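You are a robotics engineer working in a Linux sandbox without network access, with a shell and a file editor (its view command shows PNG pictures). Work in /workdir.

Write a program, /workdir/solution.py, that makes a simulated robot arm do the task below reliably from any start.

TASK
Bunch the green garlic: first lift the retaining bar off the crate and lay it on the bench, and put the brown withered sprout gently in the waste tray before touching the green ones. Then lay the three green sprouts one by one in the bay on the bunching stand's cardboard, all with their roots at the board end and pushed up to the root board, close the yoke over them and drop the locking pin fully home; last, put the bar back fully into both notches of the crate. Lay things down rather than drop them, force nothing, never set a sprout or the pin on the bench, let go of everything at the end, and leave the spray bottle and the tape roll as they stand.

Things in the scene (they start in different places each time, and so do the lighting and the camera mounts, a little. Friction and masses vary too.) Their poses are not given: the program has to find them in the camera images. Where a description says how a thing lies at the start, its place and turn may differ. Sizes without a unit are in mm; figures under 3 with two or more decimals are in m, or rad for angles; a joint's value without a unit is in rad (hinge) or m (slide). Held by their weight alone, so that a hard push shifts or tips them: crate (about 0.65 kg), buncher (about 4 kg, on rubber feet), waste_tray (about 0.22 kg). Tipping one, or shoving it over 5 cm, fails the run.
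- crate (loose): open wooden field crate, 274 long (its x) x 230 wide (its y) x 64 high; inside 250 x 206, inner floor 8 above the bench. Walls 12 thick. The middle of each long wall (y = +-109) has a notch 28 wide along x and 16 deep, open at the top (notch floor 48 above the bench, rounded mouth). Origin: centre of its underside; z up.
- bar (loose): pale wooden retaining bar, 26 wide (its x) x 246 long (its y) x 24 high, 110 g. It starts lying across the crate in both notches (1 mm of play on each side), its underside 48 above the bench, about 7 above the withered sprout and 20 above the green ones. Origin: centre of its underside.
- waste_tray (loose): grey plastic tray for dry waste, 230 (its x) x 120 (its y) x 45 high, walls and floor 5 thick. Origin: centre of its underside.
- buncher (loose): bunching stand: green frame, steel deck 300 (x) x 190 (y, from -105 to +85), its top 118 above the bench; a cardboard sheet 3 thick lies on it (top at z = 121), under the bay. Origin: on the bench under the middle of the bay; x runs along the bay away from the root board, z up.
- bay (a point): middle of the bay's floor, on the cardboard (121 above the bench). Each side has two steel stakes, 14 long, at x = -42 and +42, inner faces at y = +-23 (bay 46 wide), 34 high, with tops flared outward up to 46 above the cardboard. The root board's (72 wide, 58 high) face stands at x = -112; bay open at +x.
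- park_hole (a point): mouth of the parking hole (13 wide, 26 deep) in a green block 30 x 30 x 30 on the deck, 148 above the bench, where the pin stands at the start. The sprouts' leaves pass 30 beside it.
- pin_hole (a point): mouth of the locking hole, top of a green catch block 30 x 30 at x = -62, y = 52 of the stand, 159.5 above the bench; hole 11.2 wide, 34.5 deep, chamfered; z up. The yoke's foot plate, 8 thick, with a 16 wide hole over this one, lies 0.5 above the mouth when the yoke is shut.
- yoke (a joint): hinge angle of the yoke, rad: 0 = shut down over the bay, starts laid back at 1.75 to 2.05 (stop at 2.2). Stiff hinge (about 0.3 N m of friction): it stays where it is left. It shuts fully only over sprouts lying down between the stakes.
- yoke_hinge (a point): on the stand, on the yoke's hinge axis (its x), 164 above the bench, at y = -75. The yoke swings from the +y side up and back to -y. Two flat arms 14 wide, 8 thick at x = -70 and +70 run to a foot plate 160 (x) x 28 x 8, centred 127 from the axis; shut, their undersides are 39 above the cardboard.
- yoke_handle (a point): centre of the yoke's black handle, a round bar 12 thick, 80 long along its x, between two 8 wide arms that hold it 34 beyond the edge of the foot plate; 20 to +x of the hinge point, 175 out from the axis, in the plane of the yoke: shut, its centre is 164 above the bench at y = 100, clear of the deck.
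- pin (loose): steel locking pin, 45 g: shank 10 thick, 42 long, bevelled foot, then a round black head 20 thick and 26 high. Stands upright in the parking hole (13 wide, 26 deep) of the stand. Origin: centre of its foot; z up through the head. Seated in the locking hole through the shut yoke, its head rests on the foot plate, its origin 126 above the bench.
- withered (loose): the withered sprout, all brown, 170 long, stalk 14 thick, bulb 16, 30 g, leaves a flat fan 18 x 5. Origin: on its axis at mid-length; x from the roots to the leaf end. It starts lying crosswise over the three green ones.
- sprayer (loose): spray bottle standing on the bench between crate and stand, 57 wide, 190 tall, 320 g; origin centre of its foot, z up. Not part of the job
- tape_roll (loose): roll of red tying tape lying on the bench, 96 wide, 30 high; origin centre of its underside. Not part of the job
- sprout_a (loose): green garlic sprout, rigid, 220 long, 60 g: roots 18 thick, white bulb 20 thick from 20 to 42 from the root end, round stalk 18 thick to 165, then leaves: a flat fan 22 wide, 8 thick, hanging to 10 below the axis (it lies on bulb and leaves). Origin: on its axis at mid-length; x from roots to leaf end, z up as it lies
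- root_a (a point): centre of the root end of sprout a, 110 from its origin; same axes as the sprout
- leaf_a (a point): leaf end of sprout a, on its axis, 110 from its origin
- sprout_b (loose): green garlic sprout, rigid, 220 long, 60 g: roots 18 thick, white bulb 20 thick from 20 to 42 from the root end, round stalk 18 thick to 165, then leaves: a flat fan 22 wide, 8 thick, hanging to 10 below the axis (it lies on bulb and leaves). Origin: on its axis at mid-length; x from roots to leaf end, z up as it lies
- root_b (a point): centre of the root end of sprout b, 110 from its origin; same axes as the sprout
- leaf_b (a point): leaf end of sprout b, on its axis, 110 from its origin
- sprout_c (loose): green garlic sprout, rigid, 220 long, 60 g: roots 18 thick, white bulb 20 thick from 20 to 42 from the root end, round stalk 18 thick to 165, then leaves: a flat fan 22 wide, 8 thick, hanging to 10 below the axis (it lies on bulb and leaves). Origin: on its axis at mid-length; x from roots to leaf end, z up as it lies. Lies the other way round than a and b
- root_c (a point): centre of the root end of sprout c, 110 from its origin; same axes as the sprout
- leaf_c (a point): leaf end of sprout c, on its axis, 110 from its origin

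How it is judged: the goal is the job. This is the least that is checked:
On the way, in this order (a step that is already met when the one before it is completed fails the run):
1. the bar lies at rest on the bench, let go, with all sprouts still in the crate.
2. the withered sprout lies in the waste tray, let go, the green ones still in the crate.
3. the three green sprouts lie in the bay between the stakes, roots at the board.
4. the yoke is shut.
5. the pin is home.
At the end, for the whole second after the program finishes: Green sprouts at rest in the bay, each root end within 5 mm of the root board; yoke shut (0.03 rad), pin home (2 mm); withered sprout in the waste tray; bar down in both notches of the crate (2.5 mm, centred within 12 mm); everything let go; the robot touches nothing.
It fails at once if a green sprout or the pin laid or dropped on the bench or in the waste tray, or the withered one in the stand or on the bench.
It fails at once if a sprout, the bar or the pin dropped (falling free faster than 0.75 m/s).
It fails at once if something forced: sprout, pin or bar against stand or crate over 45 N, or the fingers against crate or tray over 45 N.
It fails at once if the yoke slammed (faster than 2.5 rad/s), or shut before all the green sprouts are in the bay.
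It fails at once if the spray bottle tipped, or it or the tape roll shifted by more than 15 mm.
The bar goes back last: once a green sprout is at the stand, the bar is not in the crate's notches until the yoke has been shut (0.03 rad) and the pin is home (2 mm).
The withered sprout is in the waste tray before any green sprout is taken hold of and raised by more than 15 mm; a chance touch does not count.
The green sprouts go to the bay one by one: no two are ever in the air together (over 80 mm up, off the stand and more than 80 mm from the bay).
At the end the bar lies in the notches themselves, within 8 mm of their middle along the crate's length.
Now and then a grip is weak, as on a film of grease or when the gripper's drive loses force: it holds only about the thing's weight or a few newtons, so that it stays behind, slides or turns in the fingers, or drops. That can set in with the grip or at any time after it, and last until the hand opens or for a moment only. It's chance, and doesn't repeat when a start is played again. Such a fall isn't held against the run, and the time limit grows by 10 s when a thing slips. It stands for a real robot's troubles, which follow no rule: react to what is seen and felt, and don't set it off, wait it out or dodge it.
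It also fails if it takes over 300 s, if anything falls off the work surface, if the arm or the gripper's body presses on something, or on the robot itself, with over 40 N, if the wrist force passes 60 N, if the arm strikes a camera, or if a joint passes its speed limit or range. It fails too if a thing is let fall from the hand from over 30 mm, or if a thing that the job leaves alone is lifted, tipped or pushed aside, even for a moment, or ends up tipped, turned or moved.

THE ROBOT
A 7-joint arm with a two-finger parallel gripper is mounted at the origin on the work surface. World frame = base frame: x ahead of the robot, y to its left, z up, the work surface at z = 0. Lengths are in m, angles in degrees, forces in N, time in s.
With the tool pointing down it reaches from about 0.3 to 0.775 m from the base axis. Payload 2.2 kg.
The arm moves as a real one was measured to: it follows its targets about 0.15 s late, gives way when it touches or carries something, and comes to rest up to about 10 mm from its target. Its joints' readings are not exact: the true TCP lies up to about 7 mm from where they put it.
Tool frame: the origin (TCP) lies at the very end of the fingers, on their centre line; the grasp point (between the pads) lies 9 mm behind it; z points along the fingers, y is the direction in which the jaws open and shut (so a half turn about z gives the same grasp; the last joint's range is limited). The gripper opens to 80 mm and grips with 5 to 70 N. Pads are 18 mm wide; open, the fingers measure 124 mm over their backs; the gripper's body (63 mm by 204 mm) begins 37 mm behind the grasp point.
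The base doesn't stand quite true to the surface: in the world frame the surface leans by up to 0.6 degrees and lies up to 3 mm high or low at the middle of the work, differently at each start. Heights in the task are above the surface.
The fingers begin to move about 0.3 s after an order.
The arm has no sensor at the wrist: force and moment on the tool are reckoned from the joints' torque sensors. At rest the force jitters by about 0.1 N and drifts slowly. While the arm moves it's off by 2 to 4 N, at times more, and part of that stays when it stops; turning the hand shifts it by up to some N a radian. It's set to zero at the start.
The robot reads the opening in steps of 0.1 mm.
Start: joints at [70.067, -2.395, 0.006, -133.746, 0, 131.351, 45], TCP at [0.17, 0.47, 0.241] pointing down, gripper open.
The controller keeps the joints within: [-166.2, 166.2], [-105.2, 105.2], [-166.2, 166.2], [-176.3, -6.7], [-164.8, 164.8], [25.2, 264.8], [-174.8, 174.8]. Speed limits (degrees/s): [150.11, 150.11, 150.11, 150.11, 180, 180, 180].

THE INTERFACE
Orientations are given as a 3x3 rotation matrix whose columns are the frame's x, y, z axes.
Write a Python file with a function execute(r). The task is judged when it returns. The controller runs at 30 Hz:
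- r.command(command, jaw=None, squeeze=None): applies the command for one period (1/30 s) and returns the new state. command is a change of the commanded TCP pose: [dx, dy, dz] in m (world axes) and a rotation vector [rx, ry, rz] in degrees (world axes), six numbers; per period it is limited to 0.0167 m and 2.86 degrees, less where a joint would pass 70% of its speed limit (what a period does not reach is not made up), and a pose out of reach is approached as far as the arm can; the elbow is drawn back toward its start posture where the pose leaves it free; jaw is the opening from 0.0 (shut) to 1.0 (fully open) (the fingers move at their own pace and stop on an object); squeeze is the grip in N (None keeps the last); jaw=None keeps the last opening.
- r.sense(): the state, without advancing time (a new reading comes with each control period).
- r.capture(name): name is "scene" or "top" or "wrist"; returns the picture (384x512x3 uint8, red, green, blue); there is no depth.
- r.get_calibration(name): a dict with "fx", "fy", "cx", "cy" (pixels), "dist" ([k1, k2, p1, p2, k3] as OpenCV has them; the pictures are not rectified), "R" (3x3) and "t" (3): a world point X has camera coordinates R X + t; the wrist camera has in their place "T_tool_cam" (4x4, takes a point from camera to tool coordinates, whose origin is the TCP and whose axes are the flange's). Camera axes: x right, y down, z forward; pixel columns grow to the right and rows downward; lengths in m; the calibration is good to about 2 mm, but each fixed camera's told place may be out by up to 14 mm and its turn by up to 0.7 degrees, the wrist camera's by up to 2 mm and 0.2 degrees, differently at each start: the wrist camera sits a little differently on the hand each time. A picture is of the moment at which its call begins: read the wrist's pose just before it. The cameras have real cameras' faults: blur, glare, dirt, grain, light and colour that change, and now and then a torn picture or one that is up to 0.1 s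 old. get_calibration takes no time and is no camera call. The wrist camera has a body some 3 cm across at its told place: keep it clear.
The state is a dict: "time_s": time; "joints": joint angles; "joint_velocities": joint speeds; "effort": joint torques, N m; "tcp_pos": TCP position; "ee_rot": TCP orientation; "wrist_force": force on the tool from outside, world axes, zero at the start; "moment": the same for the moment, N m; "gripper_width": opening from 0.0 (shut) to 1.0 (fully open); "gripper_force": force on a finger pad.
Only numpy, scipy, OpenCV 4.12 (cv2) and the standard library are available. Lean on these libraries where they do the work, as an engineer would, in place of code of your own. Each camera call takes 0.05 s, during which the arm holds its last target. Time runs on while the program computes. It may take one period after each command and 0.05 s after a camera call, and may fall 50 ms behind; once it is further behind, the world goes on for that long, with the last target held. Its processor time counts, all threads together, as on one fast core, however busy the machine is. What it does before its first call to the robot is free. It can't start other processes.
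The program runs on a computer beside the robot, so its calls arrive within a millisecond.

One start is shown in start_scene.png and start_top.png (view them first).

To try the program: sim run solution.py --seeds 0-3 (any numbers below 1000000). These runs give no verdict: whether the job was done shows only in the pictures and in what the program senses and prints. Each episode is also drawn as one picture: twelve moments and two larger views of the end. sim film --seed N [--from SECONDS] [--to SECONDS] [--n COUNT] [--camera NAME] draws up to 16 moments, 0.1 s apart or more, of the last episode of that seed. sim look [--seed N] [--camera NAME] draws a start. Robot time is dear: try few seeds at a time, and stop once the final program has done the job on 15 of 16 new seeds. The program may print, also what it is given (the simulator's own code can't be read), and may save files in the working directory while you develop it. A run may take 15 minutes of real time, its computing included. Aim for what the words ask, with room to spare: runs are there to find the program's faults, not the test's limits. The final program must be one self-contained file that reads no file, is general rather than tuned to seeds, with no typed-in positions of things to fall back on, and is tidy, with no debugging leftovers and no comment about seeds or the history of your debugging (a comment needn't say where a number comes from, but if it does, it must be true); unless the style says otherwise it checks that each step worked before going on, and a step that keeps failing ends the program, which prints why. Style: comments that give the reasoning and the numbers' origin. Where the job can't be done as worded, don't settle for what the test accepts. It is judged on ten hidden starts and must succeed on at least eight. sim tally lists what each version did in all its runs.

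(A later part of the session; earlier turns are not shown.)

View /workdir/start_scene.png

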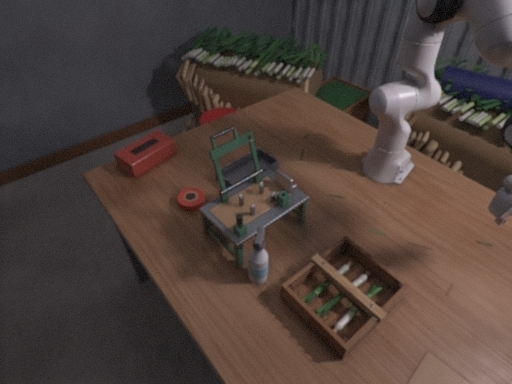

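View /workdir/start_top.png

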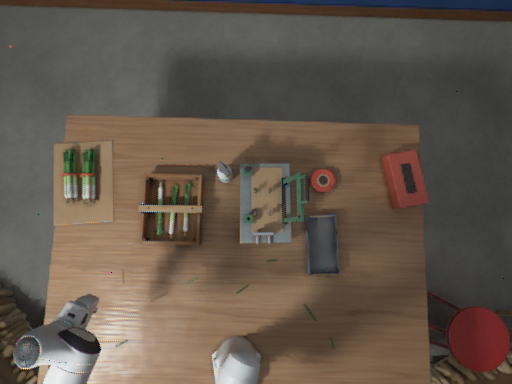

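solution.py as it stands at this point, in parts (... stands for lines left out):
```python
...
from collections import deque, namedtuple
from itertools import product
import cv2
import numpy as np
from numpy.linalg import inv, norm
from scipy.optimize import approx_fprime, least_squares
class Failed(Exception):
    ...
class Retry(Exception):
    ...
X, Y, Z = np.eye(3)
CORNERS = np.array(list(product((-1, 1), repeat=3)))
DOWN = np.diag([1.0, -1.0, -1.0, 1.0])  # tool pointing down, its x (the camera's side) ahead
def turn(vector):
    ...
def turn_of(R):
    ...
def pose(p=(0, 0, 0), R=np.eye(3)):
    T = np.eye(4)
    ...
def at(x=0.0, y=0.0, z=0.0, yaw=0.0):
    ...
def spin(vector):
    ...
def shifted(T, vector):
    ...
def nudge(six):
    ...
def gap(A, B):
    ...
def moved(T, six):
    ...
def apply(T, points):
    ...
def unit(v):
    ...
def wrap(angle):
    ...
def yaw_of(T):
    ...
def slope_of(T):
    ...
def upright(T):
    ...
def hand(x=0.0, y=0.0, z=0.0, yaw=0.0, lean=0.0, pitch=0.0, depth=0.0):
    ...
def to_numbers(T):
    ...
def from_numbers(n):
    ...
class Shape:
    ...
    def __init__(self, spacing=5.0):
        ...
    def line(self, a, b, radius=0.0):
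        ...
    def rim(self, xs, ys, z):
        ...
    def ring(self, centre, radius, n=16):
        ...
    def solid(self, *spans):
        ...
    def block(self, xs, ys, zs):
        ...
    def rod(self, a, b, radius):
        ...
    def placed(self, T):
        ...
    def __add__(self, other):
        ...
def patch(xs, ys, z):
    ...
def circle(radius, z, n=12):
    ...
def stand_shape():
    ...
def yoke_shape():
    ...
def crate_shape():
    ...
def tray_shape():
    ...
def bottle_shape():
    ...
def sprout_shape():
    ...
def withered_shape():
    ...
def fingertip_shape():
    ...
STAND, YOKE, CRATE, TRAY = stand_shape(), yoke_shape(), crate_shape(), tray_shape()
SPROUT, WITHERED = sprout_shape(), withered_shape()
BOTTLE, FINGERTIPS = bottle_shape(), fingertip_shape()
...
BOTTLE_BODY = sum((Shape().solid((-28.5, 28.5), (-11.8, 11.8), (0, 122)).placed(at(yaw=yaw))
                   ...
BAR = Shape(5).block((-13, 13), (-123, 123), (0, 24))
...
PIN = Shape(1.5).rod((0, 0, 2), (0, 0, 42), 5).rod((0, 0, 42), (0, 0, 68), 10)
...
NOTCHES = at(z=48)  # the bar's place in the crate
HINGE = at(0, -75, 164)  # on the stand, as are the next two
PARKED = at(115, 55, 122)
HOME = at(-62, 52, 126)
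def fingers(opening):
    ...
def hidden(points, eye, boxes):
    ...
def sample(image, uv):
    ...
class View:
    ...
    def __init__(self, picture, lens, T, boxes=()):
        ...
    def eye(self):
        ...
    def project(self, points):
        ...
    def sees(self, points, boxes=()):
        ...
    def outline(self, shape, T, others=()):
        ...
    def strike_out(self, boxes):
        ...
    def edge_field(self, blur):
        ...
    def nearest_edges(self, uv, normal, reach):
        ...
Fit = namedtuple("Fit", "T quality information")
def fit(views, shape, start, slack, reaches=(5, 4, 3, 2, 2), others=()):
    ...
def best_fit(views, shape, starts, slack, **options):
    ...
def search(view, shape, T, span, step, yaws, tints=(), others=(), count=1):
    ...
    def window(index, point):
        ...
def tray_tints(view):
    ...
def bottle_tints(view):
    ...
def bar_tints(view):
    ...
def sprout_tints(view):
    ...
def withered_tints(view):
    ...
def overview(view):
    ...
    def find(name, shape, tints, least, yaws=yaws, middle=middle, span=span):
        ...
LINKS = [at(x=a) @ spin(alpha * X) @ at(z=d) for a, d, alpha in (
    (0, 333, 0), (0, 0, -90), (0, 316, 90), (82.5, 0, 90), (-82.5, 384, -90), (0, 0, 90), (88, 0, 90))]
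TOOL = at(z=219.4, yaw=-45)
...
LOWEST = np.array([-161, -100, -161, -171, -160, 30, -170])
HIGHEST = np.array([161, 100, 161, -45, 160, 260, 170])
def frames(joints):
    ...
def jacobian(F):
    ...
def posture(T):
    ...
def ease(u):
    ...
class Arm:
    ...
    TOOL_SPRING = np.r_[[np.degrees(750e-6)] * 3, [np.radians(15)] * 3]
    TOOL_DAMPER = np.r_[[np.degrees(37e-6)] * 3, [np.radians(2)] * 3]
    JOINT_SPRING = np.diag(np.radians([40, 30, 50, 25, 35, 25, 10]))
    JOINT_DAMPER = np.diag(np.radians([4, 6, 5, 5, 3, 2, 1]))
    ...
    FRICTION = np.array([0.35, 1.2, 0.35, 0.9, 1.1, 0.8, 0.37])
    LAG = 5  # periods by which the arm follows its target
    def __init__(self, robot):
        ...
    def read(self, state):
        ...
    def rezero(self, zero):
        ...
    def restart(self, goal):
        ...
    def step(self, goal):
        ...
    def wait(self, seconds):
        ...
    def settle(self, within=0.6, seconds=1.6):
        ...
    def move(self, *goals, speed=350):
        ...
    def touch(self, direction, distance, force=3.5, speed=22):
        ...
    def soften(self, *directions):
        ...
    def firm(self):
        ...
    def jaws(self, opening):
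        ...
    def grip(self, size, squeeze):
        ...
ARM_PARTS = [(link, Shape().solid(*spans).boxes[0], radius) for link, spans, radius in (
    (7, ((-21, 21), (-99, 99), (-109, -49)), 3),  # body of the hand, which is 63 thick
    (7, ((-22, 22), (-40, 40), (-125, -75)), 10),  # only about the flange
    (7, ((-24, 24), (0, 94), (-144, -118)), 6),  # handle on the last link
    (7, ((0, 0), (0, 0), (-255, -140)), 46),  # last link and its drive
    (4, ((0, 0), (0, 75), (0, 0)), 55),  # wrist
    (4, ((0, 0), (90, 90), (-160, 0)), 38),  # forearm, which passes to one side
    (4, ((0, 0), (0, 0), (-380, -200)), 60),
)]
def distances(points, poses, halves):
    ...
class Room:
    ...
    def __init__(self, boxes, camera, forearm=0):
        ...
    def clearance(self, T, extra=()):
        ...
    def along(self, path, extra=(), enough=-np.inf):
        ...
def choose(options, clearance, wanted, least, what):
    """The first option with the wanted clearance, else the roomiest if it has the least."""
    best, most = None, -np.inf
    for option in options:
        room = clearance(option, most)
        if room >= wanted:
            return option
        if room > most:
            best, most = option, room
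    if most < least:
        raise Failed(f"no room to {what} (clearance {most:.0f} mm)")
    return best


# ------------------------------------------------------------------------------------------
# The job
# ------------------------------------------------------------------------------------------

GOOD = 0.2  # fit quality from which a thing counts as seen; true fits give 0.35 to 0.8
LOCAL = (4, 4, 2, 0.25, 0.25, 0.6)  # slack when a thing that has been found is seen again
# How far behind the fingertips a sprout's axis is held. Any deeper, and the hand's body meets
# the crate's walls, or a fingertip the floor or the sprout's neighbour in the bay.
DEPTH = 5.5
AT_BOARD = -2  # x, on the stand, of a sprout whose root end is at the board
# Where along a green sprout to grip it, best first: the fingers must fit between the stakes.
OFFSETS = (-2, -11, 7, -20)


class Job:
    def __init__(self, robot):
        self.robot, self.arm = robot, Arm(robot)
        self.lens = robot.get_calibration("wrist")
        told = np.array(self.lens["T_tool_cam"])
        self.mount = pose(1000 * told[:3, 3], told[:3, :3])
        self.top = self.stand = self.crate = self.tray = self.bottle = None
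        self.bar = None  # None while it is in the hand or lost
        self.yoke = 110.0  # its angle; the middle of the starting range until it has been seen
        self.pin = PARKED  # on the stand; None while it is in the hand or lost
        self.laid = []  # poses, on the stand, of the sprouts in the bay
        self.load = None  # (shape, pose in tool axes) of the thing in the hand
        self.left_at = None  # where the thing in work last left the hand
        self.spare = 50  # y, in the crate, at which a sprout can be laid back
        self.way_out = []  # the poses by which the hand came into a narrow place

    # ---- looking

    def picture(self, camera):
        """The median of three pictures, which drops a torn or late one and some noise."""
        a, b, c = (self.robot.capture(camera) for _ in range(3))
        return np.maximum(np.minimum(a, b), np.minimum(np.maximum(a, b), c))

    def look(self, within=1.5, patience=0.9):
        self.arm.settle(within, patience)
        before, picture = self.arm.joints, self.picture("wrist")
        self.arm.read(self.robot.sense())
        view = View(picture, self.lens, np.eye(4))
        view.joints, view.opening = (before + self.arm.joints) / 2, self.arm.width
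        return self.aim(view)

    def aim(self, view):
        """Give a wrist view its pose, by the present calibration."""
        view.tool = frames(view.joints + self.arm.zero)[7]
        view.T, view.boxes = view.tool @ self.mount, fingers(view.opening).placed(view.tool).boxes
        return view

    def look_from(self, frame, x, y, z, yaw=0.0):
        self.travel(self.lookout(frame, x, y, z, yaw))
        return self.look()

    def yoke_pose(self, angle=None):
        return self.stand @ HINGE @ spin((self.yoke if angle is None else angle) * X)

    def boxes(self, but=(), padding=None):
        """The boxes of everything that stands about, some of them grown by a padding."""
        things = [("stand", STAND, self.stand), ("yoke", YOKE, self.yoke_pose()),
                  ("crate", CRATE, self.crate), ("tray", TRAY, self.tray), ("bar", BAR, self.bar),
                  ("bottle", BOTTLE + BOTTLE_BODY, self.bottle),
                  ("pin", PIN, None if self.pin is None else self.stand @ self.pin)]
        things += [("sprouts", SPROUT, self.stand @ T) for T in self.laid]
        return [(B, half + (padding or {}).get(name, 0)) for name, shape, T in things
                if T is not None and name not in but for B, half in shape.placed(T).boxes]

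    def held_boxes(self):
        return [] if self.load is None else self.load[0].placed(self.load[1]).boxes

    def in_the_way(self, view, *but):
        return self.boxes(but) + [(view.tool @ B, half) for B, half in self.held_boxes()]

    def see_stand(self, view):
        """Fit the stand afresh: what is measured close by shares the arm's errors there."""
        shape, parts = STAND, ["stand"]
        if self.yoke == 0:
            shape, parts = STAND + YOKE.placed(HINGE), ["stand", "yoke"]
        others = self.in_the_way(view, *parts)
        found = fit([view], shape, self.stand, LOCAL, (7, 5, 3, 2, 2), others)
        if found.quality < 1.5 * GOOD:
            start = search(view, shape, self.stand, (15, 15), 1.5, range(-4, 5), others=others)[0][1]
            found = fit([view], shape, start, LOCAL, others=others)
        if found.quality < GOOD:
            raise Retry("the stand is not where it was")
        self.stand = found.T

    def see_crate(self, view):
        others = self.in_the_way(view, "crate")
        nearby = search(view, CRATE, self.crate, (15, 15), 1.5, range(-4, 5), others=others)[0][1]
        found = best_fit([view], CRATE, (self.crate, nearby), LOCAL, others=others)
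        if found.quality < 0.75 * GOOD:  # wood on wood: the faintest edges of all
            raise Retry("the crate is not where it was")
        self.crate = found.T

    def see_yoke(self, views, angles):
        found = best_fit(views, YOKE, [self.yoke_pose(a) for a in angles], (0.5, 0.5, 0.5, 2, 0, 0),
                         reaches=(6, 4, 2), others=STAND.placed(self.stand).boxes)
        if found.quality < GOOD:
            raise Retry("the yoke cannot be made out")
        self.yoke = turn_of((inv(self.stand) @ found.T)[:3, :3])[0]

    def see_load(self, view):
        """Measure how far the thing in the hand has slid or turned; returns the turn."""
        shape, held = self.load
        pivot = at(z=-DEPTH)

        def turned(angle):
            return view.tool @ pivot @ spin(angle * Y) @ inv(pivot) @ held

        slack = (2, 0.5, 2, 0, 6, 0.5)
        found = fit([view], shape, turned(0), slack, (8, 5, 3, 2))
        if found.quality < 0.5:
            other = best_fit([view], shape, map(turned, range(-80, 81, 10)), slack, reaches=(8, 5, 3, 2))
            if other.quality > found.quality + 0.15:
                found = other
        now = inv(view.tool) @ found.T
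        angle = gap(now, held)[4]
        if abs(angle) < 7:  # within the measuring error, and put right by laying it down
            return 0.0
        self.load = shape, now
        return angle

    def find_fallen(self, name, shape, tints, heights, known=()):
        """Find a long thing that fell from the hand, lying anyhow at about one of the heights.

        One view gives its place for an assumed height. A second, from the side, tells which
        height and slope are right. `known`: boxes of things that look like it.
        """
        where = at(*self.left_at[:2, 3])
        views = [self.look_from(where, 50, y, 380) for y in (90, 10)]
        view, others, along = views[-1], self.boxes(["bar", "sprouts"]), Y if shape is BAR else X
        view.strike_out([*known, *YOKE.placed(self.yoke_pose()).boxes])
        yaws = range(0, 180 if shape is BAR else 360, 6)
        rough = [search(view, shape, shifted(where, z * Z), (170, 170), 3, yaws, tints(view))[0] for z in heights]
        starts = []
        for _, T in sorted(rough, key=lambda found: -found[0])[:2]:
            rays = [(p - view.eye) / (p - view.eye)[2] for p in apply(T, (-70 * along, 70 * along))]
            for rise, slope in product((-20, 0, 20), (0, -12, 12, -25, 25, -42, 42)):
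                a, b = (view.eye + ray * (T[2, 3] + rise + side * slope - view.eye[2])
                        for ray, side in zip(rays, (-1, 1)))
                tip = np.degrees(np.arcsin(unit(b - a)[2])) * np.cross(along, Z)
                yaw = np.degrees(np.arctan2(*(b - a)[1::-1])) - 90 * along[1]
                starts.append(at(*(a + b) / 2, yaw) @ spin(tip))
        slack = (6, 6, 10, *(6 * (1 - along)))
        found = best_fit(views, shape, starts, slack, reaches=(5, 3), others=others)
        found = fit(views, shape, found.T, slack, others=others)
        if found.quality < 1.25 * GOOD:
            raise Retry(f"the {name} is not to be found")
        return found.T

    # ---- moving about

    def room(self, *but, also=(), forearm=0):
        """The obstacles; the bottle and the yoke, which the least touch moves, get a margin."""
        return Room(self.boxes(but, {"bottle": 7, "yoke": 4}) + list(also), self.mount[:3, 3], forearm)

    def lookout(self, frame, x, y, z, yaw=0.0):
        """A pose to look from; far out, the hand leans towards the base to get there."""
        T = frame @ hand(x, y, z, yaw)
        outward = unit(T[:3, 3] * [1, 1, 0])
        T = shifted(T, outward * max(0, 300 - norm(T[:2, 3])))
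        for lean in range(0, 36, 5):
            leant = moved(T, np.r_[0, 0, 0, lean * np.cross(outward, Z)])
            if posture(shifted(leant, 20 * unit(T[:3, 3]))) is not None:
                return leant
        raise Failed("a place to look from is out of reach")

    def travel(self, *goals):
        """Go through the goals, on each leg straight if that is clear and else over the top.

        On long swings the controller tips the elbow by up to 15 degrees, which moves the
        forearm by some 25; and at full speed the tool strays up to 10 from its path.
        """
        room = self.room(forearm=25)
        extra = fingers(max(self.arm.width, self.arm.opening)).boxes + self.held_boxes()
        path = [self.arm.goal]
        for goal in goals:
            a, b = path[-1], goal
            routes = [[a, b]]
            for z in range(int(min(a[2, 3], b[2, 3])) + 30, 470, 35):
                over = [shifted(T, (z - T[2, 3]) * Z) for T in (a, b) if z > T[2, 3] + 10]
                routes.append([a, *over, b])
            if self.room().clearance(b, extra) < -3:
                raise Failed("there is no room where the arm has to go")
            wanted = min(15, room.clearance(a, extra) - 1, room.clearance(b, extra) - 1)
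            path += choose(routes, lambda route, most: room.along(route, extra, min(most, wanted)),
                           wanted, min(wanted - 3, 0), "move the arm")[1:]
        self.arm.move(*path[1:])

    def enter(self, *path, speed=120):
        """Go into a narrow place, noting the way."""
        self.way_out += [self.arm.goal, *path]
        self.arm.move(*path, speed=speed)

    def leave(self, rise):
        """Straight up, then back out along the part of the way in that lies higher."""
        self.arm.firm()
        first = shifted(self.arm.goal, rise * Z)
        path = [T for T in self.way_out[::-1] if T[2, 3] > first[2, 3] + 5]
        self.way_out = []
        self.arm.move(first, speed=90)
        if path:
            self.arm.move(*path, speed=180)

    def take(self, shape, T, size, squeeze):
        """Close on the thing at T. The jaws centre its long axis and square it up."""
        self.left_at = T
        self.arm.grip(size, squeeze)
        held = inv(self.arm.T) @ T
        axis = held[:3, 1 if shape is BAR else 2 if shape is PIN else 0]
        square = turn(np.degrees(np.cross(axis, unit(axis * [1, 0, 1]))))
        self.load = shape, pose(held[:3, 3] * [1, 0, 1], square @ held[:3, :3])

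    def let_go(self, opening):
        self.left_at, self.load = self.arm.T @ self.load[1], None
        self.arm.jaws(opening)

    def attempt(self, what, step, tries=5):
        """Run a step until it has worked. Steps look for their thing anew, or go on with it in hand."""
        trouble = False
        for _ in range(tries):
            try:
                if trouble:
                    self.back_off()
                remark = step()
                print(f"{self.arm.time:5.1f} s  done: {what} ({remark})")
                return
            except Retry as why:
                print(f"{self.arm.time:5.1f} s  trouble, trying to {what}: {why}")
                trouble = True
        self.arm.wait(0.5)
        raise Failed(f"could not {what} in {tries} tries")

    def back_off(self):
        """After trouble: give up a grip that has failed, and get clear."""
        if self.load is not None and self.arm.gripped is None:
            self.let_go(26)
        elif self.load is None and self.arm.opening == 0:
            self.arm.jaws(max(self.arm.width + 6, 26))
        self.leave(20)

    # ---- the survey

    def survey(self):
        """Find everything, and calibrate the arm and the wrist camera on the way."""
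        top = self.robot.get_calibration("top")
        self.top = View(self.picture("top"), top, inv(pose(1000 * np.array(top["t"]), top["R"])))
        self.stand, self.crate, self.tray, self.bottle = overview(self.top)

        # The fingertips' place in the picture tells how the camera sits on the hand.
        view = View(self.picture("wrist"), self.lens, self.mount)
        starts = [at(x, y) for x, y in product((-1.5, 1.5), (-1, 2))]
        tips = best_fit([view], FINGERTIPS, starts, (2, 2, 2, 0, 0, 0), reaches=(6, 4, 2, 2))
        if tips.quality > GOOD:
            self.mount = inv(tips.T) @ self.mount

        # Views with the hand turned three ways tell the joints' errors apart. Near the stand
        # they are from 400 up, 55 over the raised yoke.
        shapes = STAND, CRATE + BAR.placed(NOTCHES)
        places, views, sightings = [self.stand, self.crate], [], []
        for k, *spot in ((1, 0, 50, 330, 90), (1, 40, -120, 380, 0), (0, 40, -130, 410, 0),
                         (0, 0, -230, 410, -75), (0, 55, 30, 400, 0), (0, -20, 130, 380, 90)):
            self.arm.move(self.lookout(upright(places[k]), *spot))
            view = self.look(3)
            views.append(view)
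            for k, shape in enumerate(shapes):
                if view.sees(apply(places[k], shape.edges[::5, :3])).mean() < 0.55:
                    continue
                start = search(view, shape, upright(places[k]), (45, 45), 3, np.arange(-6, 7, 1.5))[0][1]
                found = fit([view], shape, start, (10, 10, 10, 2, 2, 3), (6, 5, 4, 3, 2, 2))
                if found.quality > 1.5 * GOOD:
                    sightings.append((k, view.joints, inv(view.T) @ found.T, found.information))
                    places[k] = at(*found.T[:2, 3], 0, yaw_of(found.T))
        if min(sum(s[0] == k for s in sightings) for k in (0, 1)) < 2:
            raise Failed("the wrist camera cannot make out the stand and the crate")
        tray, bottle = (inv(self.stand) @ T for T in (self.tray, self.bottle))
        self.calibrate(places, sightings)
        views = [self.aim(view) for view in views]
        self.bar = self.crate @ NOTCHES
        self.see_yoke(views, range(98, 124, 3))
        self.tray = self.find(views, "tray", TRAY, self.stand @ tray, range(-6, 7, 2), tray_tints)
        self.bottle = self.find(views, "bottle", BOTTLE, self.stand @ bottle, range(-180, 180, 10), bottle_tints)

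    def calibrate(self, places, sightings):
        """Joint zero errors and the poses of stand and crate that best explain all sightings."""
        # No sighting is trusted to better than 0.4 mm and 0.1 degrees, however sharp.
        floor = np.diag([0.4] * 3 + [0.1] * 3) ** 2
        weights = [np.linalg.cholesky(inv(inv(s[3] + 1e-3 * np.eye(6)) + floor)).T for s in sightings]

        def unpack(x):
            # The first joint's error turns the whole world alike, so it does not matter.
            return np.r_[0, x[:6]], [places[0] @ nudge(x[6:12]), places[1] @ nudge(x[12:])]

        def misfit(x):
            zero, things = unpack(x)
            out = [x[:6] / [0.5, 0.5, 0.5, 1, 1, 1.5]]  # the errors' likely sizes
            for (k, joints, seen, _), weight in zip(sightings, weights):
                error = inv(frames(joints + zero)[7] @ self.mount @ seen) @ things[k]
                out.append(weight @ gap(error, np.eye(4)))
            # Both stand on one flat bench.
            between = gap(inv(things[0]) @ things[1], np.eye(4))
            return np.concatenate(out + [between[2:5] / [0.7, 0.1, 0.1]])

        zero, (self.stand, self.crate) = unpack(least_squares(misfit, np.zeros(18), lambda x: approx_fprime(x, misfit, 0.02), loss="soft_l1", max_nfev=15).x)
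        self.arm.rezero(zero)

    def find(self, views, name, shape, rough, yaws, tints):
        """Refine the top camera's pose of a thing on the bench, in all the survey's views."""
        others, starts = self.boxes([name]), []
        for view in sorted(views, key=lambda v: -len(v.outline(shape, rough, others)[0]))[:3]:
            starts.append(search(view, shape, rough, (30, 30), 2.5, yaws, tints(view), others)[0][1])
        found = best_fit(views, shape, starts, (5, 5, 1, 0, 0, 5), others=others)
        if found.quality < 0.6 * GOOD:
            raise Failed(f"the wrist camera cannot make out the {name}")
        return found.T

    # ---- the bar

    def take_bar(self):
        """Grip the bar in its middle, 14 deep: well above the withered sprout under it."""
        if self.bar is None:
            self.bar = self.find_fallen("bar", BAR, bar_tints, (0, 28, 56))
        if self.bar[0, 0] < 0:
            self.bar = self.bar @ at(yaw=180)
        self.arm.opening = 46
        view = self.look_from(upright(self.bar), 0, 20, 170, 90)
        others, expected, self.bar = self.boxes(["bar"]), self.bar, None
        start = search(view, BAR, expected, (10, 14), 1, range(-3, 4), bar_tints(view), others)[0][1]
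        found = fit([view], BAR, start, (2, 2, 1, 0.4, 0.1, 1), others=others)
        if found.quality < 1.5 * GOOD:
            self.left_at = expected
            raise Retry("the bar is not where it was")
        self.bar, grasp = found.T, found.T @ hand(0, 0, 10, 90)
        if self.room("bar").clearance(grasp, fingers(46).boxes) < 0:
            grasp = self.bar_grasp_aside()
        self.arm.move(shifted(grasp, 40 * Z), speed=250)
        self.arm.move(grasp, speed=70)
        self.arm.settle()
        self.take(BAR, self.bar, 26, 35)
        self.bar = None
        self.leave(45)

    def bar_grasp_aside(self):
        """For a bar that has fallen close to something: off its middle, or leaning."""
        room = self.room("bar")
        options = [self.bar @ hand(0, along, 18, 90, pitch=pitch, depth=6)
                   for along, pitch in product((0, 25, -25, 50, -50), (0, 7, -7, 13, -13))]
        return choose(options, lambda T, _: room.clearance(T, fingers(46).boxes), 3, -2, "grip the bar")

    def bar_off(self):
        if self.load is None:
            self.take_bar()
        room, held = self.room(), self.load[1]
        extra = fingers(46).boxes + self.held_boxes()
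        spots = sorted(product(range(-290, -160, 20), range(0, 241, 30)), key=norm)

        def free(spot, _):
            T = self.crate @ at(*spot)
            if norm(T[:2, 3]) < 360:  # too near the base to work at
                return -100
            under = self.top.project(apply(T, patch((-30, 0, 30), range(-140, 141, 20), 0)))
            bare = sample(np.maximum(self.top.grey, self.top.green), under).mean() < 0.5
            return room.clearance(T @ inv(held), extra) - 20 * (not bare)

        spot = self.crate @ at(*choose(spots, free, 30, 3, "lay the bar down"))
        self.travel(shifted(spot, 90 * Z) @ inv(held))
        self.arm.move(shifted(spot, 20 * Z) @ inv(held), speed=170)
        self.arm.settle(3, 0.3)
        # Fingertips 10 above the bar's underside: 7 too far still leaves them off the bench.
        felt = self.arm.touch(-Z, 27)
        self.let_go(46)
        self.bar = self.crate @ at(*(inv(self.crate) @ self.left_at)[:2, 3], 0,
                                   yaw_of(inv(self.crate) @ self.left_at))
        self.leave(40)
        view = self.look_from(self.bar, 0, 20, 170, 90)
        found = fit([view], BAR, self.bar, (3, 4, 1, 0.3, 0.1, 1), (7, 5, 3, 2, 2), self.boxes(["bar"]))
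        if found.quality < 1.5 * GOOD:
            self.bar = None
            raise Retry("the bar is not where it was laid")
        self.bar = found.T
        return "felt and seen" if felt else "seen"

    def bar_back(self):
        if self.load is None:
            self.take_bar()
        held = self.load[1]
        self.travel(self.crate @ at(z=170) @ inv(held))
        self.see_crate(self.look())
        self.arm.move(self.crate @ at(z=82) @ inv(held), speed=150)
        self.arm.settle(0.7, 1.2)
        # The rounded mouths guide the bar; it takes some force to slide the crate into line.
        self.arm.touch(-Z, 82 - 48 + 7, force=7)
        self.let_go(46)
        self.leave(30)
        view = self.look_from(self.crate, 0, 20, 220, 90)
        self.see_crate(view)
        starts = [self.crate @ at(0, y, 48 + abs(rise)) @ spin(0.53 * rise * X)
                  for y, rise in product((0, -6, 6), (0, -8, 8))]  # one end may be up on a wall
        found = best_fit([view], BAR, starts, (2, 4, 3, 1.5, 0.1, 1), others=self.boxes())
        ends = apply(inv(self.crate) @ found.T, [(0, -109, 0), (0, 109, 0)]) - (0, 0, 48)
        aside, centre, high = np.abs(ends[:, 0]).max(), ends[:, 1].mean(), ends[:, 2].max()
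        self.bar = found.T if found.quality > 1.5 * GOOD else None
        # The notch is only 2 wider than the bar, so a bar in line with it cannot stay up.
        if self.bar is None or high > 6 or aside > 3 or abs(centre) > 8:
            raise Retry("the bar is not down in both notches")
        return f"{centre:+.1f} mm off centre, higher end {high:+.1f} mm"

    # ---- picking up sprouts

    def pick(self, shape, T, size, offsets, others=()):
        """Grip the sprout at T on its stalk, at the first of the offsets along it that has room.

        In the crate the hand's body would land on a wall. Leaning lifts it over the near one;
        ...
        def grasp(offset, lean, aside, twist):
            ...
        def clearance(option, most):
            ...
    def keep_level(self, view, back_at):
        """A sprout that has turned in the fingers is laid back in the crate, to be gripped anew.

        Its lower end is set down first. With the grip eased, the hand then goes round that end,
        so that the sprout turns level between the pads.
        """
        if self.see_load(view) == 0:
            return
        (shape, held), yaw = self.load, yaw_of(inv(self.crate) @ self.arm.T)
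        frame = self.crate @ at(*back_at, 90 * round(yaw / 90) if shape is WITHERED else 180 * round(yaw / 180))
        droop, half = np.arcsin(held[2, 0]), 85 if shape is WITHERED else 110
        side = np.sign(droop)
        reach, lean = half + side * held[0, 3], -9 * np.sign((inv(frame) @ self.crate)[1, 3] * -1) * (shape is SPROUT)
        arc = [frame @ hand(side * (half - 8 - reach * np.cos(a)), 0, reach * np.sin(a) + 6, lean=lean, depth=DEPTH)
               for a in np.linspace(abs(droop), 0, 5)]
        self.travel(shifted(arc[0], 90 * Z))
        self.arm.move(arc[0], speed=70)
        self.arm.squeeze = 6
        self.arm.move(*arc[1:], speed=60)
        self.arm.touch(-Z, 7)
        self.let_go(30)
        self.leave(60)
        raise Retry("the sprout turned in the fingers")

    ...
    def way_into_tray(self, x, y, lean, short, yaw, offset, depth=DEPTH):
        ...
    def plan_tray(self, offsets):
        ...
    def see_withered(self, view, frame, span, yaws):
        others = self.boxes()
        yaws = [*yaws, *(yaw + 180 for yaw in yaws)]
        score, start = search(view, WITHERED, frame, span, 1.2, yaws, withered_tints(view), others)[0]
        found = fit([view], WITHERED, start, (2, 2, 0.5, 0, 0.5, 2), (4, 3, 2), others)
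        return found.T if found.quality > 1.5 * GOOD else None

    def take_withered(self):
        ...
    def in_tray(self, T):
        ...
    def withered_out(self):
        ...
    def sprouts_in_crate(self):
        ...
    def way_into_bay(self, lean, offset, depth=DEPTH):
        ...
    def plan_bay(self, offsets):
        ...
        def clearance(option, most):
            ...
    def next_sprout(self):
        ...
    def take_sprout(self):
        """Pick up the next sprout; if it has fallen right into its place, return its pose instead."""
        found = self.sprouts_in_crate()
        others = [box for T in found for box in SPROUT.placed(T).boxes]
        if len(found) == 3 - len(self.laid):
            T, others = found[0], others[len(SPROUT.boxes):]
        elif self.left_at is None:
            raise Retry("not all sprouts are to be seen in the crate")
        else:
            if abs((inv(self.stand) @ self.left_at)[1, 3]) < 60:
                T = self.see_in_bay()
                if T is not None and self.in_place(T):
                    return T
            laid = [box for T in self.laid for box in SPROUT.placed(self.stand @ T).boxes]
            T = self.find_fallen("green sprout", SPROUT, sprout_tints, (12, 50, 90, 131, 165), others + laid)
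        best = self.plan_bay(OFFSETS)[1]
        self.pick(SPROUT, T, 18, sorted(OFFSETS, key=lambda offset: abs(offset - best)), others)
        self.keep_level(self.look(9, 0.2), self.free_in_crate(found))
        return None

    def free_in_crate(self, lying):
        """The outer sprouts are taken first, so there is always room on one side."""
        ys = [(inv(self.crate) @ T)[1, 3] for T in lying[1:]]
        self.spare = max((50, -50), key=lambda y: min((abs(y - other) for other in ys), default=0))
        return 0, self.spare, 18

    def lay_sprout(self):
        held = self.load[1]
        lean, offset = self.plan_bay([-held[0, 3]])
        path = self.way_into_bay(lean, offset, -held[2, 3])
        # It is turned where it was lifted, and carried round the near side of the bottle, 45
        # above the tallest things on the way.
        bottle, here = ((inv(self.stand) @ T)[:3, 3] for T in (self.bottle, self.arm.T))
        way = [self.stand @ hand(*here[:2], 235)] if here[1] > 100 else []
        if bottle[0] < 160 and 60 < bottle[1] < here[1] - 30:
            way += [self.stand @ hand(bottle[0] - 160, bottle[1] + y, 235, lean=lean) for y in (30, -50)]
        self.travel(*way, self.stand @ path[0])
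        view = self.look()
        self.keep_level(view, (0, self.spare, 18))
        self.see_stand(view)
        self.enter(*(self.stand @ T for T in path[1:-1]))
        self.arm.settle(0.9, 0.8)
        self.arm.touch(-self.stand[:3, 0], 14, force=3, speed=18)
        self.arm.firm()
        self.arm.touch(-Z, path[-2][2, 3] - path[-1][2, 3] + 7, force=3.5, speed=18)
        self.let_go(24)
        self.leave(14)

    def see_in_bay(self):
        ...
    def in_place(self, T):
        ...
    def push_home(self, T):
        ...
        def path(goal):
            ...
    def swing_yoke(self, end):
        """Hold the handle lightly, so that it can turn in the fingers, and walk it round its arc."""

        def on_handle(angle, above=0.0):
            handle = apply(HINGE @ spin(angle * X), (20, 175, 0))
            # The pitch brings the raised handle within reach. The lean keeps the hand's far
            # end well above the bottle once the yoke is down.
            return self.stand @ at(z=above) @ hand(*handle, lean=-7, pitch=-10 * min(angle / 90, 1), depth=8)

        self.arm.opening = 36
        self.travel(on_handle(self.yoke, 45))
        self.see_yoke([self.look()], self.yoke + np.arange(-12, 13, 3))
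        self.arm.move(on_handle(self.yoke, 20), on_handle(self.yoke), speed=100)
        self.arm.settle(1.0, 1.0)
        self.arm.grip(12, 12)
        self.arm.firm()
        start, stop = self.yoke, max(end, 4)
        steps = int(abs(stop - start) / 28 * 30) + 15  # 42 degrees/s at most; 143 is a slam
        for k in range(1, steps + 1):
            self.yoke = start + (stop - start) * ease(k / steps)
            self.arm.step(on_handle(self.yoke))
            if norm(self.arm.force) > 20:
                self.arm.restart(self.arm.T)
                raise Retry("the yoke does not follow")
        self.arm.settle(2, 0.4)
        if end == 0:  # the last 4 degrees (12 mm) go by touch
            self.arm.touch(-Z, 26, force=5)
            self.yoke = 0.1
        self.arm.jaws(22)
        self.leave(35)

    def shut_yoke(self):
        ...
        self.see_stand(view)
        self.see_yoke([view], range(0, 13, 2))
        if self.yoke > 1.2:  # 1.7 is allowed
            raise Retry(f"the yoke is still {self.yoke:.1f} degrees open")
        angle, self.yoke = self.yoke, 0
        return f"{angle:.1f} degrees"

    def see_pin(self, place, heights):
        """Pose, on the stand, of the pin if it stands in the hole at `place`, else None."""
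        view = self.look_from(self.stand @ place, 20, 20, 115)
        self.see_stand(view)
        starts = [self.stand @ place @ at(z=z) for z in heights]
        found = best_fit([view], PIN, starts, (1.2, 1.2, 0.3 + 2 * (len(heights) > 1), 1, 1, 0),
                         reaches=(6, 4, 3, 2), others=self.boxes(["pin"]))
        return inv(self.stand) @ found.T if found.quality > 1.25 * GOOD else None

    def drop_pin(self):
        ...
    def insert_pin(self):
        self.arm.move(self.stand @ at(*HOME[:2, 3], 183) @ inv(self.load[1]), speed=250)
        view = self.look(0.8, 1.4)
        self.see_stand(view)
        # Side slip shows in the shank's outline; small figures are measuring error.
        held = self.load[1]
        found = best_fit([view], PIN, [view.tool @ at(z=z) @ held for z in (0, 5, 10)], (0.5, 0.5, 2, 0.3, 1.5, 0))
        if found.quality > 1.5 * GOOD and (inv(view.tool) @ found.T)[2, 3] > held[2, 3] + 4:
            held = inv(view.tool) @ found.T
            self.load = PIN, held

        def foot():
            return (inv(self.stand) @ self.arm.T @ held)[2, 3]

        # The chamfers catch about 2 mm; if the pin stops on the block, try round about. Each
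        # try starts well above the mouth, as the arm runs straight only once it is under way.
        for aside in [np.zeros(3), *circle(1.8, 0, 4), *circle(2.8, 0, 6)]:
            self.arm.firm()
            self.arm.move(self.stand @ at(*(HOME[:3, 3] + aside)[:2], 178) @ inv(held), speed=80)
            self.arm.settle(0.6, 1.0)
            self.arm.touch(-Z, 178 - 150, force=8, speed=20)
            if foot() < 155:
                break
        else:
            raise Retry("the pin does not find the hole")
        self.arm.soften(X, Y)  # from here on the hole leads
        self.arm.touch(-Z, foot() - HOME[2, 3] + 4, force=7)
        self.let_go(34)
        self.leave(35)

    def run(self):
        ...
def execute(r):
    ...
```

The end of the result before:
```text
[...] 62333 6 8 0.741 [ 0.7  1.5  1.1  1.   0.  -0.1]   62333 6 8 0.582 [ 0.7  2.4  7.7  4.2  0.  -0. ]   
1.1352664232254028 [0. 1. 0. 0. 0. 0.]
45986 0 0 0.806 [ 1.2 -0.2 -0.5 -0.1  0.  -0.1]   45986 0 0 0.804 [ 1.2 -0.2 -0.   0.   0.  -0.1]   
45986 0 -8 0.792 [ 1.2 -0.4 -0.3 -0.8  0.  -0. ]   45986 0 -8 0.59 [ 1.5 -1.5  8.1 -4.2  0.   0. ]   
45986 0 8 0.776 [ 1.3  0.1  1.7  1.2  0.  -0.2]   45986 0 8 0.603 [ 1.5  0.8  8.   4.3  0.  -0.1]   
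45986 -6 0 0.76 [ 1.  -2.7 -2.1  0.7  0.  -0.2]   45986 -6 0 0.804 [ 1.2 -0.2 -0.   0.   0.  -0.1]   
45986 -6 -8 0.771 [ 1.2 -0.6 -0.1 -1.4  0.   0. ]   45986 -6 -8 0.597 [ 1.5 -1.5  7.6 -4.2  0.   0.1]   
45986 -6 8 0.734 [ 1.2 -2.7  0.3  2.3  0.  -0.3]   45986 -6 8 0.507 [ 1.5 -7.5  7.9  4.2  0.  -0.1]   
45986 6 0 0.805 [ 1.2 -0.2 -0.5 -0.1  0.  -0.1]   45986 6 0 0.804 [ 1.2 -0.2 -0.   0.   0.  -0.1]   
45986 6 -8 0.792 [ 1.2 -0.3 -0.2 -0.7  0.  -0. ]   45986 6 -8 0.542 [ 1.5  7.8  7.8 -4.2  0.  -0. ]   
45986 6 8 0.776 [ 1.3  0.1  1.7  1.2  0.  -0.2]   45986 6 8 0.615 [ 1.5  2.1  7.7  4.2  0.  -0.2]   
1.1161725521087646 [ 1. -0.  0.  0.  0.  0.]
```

```bash
cd /workdir && cp solution.py dev/v5.py && cat > dev/e9.py <<'E'
exec(open('dev/ed.py').read())
# yoke
rep('''        self.pin = PARKED  # on the stand''','''        self.shut = False  # whether the yoke has been seen shut
        self.pin = PARKED  # on the stand''')
rep("        if self.yoke == 0:\n","        if self.shut:\n")
between("    def see_yoke(","    def see_load(",'''    def see_yoke(self, views, likely):
        """Measure the yoke's angle, starting from the likely ones and then from all."""
        for angles in (likely, range(0, 127, 3)):
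            found = best_fit(views, YOKE, map(self.yoke_pose, angles), (0.5, 0.5, 0.5, 2, 0, 0),
                             reaches=(6, 4, 2), others=STAND.placed(self.stand).boxes)
            if found.quality > 1.5 * GOOD:
                break
        if found.quality < GOOD:
            raise Retry("the yoke cannot be made out")
        self.yoke = turn_of((inv(self.stand) @ found.T)[:3, :3])[0]

''')
between("        self.arm.opening = 36\n","    def see_pin(",'''        # 8 of air on each side of the handle; any wider, and a finger nears the foot plate.
        self.arm.opening = opening = 28
        self.travel(on_handle(self.yoke, 45))
        expected = self.yoke
        self.see_yoke([self.look()], expected + np.arange(-12, 13, 3))
        if abs(self.yoke - expected) > 6:
            self.travel(on_handle(self.yoke, 45))
        self.arm.move(on_handle(self.yoke, 20), on_handle(self.yoke), speed=100)
        self.arm.settle(1.0, 1.0)
        self.arm.grip(12, 12)
        self.arm.firm()
        start, stop = self.yoke, max(end, 4)
        steps = int(abs(stop - start) / 28 * 30) + 15  # 42 degrees/s at most; 143 is a slam
        for k in range(1, steps + 1):
            self.yoke = start + (stop - start) * ease(k / steps)
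            # The hinge leaves one direction free; in the others feedback would only fight it.
            free = self.yoke_pose()[:3, 2]
            self.arm.soft = np.eye(3) - np.outer(free, free)
            self.arm.step(on_handle(self.yoke))
            if norm(self.arm.force) > 20:
                self.arm.restart(self.arm.T)
                raise Retry("the yoke does not follow")
        self.arm.settle(2, 0.4)
        if end == 0:  # the last 4 degrees (12 mm) go by touch
            self.arm.touch(-Z, 26, force=5)
        self.yoke, held_at = end, self.arm.T
        self.arm.jaws(opening)
        # The arm springs aside as it lets go. A pad left leaning on the handle would drag the
        # yoke up again, so the jaws are first centred on it.
        self.arm.firm()
        self.arm.move(held_at)
        self.arm.settle(1.5, 1.0)
        self.leave(35)

    def shut_yoke(self):
        self.swing_yoke(0)
        view = self.look_from(self.stand, 40, 70, 290)
        self.see_stand(view)
        self.see_yoke([view], range(0, 13, 2))
        if self.yoke > 1.2:  # 1.7 is allowed
            raise Retry(f"the yoke is still {self.yoke:.1f} degrees open")
        angle, self.yoke, self.shut = self.yoke, 0, True
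        return f"{angle:.1f} degrees"

''')
rep("        self.let_go(34)\n","        self.let_go(44)\n")
# leaving the bay
rep('''    def leave(self, rise):
        """Straight up, then back out along the part of the way in that lies higher."""
        self.arm.firm()
        first = shifted(self.arm.goal, rise * Z)''','''    def leave(self, rise, aside=(0, 0, 0)):
        """Up, then back out along the part of the way in that lies higher."""
        self.arm.firm()
        first = shifted(self.arm.goal, rise * Z + aside)''')
rep('''        self.let_go(24)
        self.leave(14)''','''        self.let_go(24)
        # Starting upward, the arm strays up to 6 outward, and a finger might take the sprout along.
        self.leave(14, -4 * self.stand[:3, 0])''')
# bar check
between("        starts = [self.crate @ at(0, y, 48 + abs(rise))","    # ---- picking up sprouts",'''        # One view tells height poorly, so the four ways the bar can lie are each held fixed and
        # compared: down in both notches, or with either end or both up on the walls, 16 higher.
        others, fits = self.boxes(), []
        for near, far in product((0, 16), repeat=2):
            lying = self.crate @ at(z=48 + (near + far) / 2) @ spin(np.degrees((far - near) / 218) * X)
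            start = search(view, BAR, lying, (12, 25), 1, range(-5, 6), bar_tints(view), others)[0][1]
            fits.append(fit([view], BAR, start, (2, 2, 0.2, 0.1, 0.1, 1), others=others))
        found = max(fits, key=lambda f: f.quality)
        ends = apply(inv(self.crate) @ found.T, (-109 * Y, 109 * Y))
        centre = ends[:, 1].mean()
        self.bar = found.T if found.quality > 1.5 * GOOD else None
        if self.bar is None or found is not fits[0] or np.abs(ends[:, 0]).max() > 4 or abs(centre) > 8:
            raise Retry("the bar is not down in both notches")
        return f"{centre:+.1f} mm off centre"

''')
# tidy
rep("        score, start = search(view, WITHERED, frame, span, 1.2, yaws, withered_tints(view), others)[0]","        start = search(view, WITHERED, frame, span, 1.2, yaws, withered_tints(view), others)[0][1]")
rep("for k, *spot in ((1, 0, 50, 330, 90), (1, 40, -120, 380, 0), (0, 40, -130, 410, 0),\n                         (0, 0,","for over, *spot in ((1, 0, 50, 330, 90), (1, 40, -120, 380, 0), (0, 40, -130, 410, 0),\n                            (0, 0,")
rep("upright(places[k]), *spot","upright(places[over]), *spot")
rep('''        zero, (self.stand, self.crate) = unpack(least_squares(misfit, np.zeros(18), lambda x: approx_fprime(x, misfit, 0.02), loss="soft_l1", max_nfev=15).x)''','''        best = least_squares(misfit, np.zeros(18), lambda x: approx_fprime(x, misfit, 0.02),
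                             loss="soft_l1", max_nfev=15)
        zero, (self.stand, self.crate) = unpack(best.x)''')
between("    def free_in_crate(","    def lay_sprout(","")
rep('''        self.keep_level(self.look(9, 0.2), self.free_in_crate(found))
''','''        # The outer sprouts are taken first, so there is always room on one side to lay one back.
        ys = [(inv(self.crate) @ rest)[1, 3] for rest in found if rest is not T]
        self.spare = max((50, -50), key=lambda y: min((abs(y - other) for other in ys), default=0))
        self.keep_level(self.look(9, 0.2), (0, self.spare, 18))
''')
between("        frame = self.crate @ at(*back_at, 90 *","        self.travel(shifted(arc[0], 90 * Z))",'''        turn_step, half = (90, 85) if shape is WITHERED else (180, 110)
        frame = self.crate @ at(*back_at, turn_step * round(yaw / turn_step))
        lean = 9 * np.sign((inv(frame) @ self.crate)[1, 3].round())  # away from the nearer wall
        droop = np.arcsin(held[2, 0])
        side = np.sign(droop)
        reach = half + side * held[0, 3]
        arc = [frame @ hand(side * (half - 8 - reach * np.cos(a)), 0, reach * np.sin(a) + 6,
                            lean=lean, depth=DEPTH) for a in np.linspace(abs(droop), 0, 5)]
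''')
save()
E
python3 dev/e9.py
cat > dev/inj.py <<'E'
# development wrapper: drops things on purpose, to try the recovery paths
import os
exec(open('/workdir/dev/rec.py').read())
PLANS=eval(open('/workdir/dev/plans.txt').read())
_ex2=execute
class Rob:
    def __init__(s,r,plan):s.r=r;s.plan=list(plan);s.until=-1;s.w=0
    def __getattr__(s,n):return getattr(s.r,n)
    def command(s,c,jaw=None,sq=None):
        j=CUR['j'];t=j.arm.time
        if s.plan and j.load is not None and j.arm.gripped is not None and t>s.until+1:
            name,cond=s.plan[0]
            if j.load[0] is globals()[name]:
                S=(inv(j.stand)@j.arm.T)[:3,3];C=(inv(j.crate)@j.arm.T)[:3,3];n=len(j.laid)
                if eval(cond):
                    s.plan.pop(0);s.until=t+.35;s.w=(j.arm.width+5)/80;print(f'{t:5.1f} INJECT',name,cond,S,C)
        if t<s.until:jaw=s.w
        return s.r.command(c,jaw,sq)
def execute(r):
    for k,p in enumerate(PLANS):
        try:os.mkdir(f'/workdir/dev/lock/{k}');break
        except OSError:pass
    print('plan',k);_ex2(Rob(r,PLANS[k]))
E
cat > dev/plans.txt <<'E'
[[('BAR','C[0]<-20'),('SPROUT','C[2]>50'),('SPROUT','n==1 and S[1]<30')],
 [('WITHERED','S[1]<60'),('SPROUT','n==1 and S[1]<270'),('PIN','S[0]<20')],
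 [('WITHERED','C[2]>70'),('SPROUT','S[1]<30'),('BAR','n==3 and C[0]>-60')],
 [('SPROUT','S[1]<190'),('SPROUT','n==2 and S[1]<30 and S[2]<200'),('PIN','S[2]>215')]]
E
rm -rf dev/lock; mkdir dev/lock; sim run dev/inj.py --seeds 22-25
```

```text
seed 22: ran (215.9 s, 18.57 s of it while the program computed)
  peaks (forces smoothed over 0.04 s; joint_speed as a share of its limit): {'wrist_N': 8.18, 'joint_speed': 0.47}
  printed:
    plan 2
     32.6 s  done: lay the bar on the bench (felt and seen)
     39.9 INJECT WITHERED C[2]>70 [ 39.66 368.22  70.48] [ 5.32  0.08 70.42]
     41.1 s  trouble, trying to put the withered sprout in the tray: it slipped out of the fingers
     48.9 s  trouble, trying to put the withered sprout in the tray: it slipped out of the fingers
     80.5 s  done: put the withered sprout in the tray (at +1, +1 mm from its middle)
     96.4 INJECT SPROUT S[1]<30 [  0.2   29.49 235.56] [ -19.28 -340.09  234.76]
     97.2 s  trouble, trying to lay the first green sprout in the bay: it slipped out of the fingers
    124.1 s  done: lay the first green sprout in the bay (root 0.1 mm from the board, -14 mm off the middle)
    150.8 s  done: lay the second green sprout in the bay (root -0.9 mm from the board, +11 mm off the middle)
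    172.4 s  trouble, trying to lay the third green sprout in the bay: the sprout does not lie in its place
    181.4 s  trouble, trying to lay the third green sprout in the bay: the green sprout is not to be found
    191.6 s  trouble, trying to lay the third green sprout in the bay: the green sprout is not to be found
    202.1 s  trouble, trying to lay the third green sprout in the bay: the green sprout is not to be found
    212.7 s  trouble, trying to lay the third green sprout in the bay: the green sprout is not to be found
    Stopped: could not lay the third green sprout in the bay in 5 tries
    rec 35311 zero [ 0.   -0.04  0.01 -0.21  1.17 -0.39  1.33] stand moved [ 0.62  0.42  0.32  0.1  -0.02  0.02] crate moved [ 0.44 -0.09  0.32 -0.16 -0.16 -0.05]
seed 23: ran (52.26 s, 5.22 s of it while the program computed)
  peaks (forces smoothed over 0.04 s; joint_speed as a share of its limit): {'wrist_N': 7.39, 'joint_speed': 0.48}
  printed:
    plan 1
     32.7 s  done: lay the bar on the bench (felt and seen)
     44.1 INJECT WITHERED S[1]<60 [-285.72   56.09  215.59] [-227.21 -370.5   214.65]
     45.0 s  trouble, trying to put the withered sprout in the tray: it slipped out of the fingers
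    Stopped: there is no room where the arm has to go
    rec 24117 zero [ 0.    0.18 -0.96 -0.44  1.42  0.32  1.22] stand moved [0. 0. 0. 0. 0. 0.] crate moved [-0.69 -0.88  0.73 -0.1  -0.04  0.04]
seed 24: ran (125.37 s, 14.03 s of it while the program computed)
  peaks (forces smoothed over 0.04 s; joint_speed as a share of its limit): {'wrist_N': 7.88, 'joint_speed': 0.45}
  printed:
    plan 3
     32.3 s  done: lay the bar on the bench (felt and seen)
     40.0 s  trouble, trying to put the withered sprout in the tray: it slipped out of the fingers
     47.9 s  trouble, trying to put the withered sprout in the tray: it slipped out of the fingers
     77.8 s  done: put the withered sprout in the tray (at -13, -0 mm from its middle)
     97.8 INJECT SPROUT S[1]<190 [-45.88 187.1  235.61] [ -28.37 -118.    234.37]
     98.6 s  trouble, trying to lay the first green sprout in the bay: it slipped out of the fingers
    106.0 s  trouble, trying to lay the first green sprout in the bay: the green sprout is not to be found
    113.5 s  trouble, trying to lay the first green sprout in the bay: the green sprout is not to be found
    Stopped: no room to grip the sprout (clearance -13 mm)
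    rec 38637 zero [ 0.   -0.42 -0.73 -1.17  1.03  0.49  1.15] stand moved [0. 0. 0. 0. 0. 0.] crate moved [ 2.16  2.02  1.5  -0.16 -0.52 -0.17]
seed 25: ran (175.64 s, 11.38 s of it while the program computed)
  peaks (forces smoothed over 0.04 s; joint_speed as a share of its limit): {'wrist_N': 7.58, 'joint_speed': 0.62}
  printed:
    plan 0
     25.2 s  trouble, trying to lay the bar on the bench: it slipped out of the fingers
     38.7 INJECT BAR C[0]<-20 [ 59.31 400.56 101.74] [-23.76  23.05  99.86]
     39.5 s  trouble, trying to lay the bar on the bench: it slipped out of the fingers
     60.6 s  done: lay the bar on the bench (felt and seen)
     84.0 s  done: put the withered sprout in the tray (at -10, -6 mm from its middle)
     95.8 s  trouble, trying to lay the first green sprout in the bay: it slipped out of the fingers
    104.5 INJECT SPROUT C[2]>50 [ 78.75 310.82  54.44] [  4.29 -64.71  51.42]
    105.7 s  trouble, trying to lay the first green sprout in the bay: it slipped out of the fingers
    133.3 s  done: lay the first green sprout in the bay (root -0.1 mm from the board, -14 mm off the middle)
    141.0 s  trouble, trying to lay the second green sprout in the bay: the fingers closed to 35.5 mm instead of 18
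    149.1 s  trouble, trying to lay the second green sprout in the bay: the fingers closed to 35.3 mm instead of 18
    157.4 s  trouble, trying to lay the second green sprout in the bay: the fingers closed to 35.3 mm instead of 18
    165.6 s  trouble, trying to lay the second green sprout in the bay: the fingers closed to 35.3 mm instead of 18
    173.8 s  trouble, trying to lay the second green sprout in the bay: the fingers closed to 35.3 mm instead of 18
    Stopped: could not lay the second green sprout in the bay in 5 tries
    rec 30955 zero [ 0.    0.03 -0.63 -0.48  0.92  0.38  1.41] stand moved [-0.19  1.97  0.9   0.19  0.13  0.12] crate moved [ 1.03  0.45  1.08  0.1  -0.5   0.27]
seed 22 drawn, picture: /workdir/pics/film_25_22.png
seed 23 drawn, picture: /workdir/pics/film_25_23.png
seed 24 drawn, picture: /workdir/pics/film_25_24.png
seed 25 drawn, picture: /workdir/pics/film_25_25.png
4 run
```

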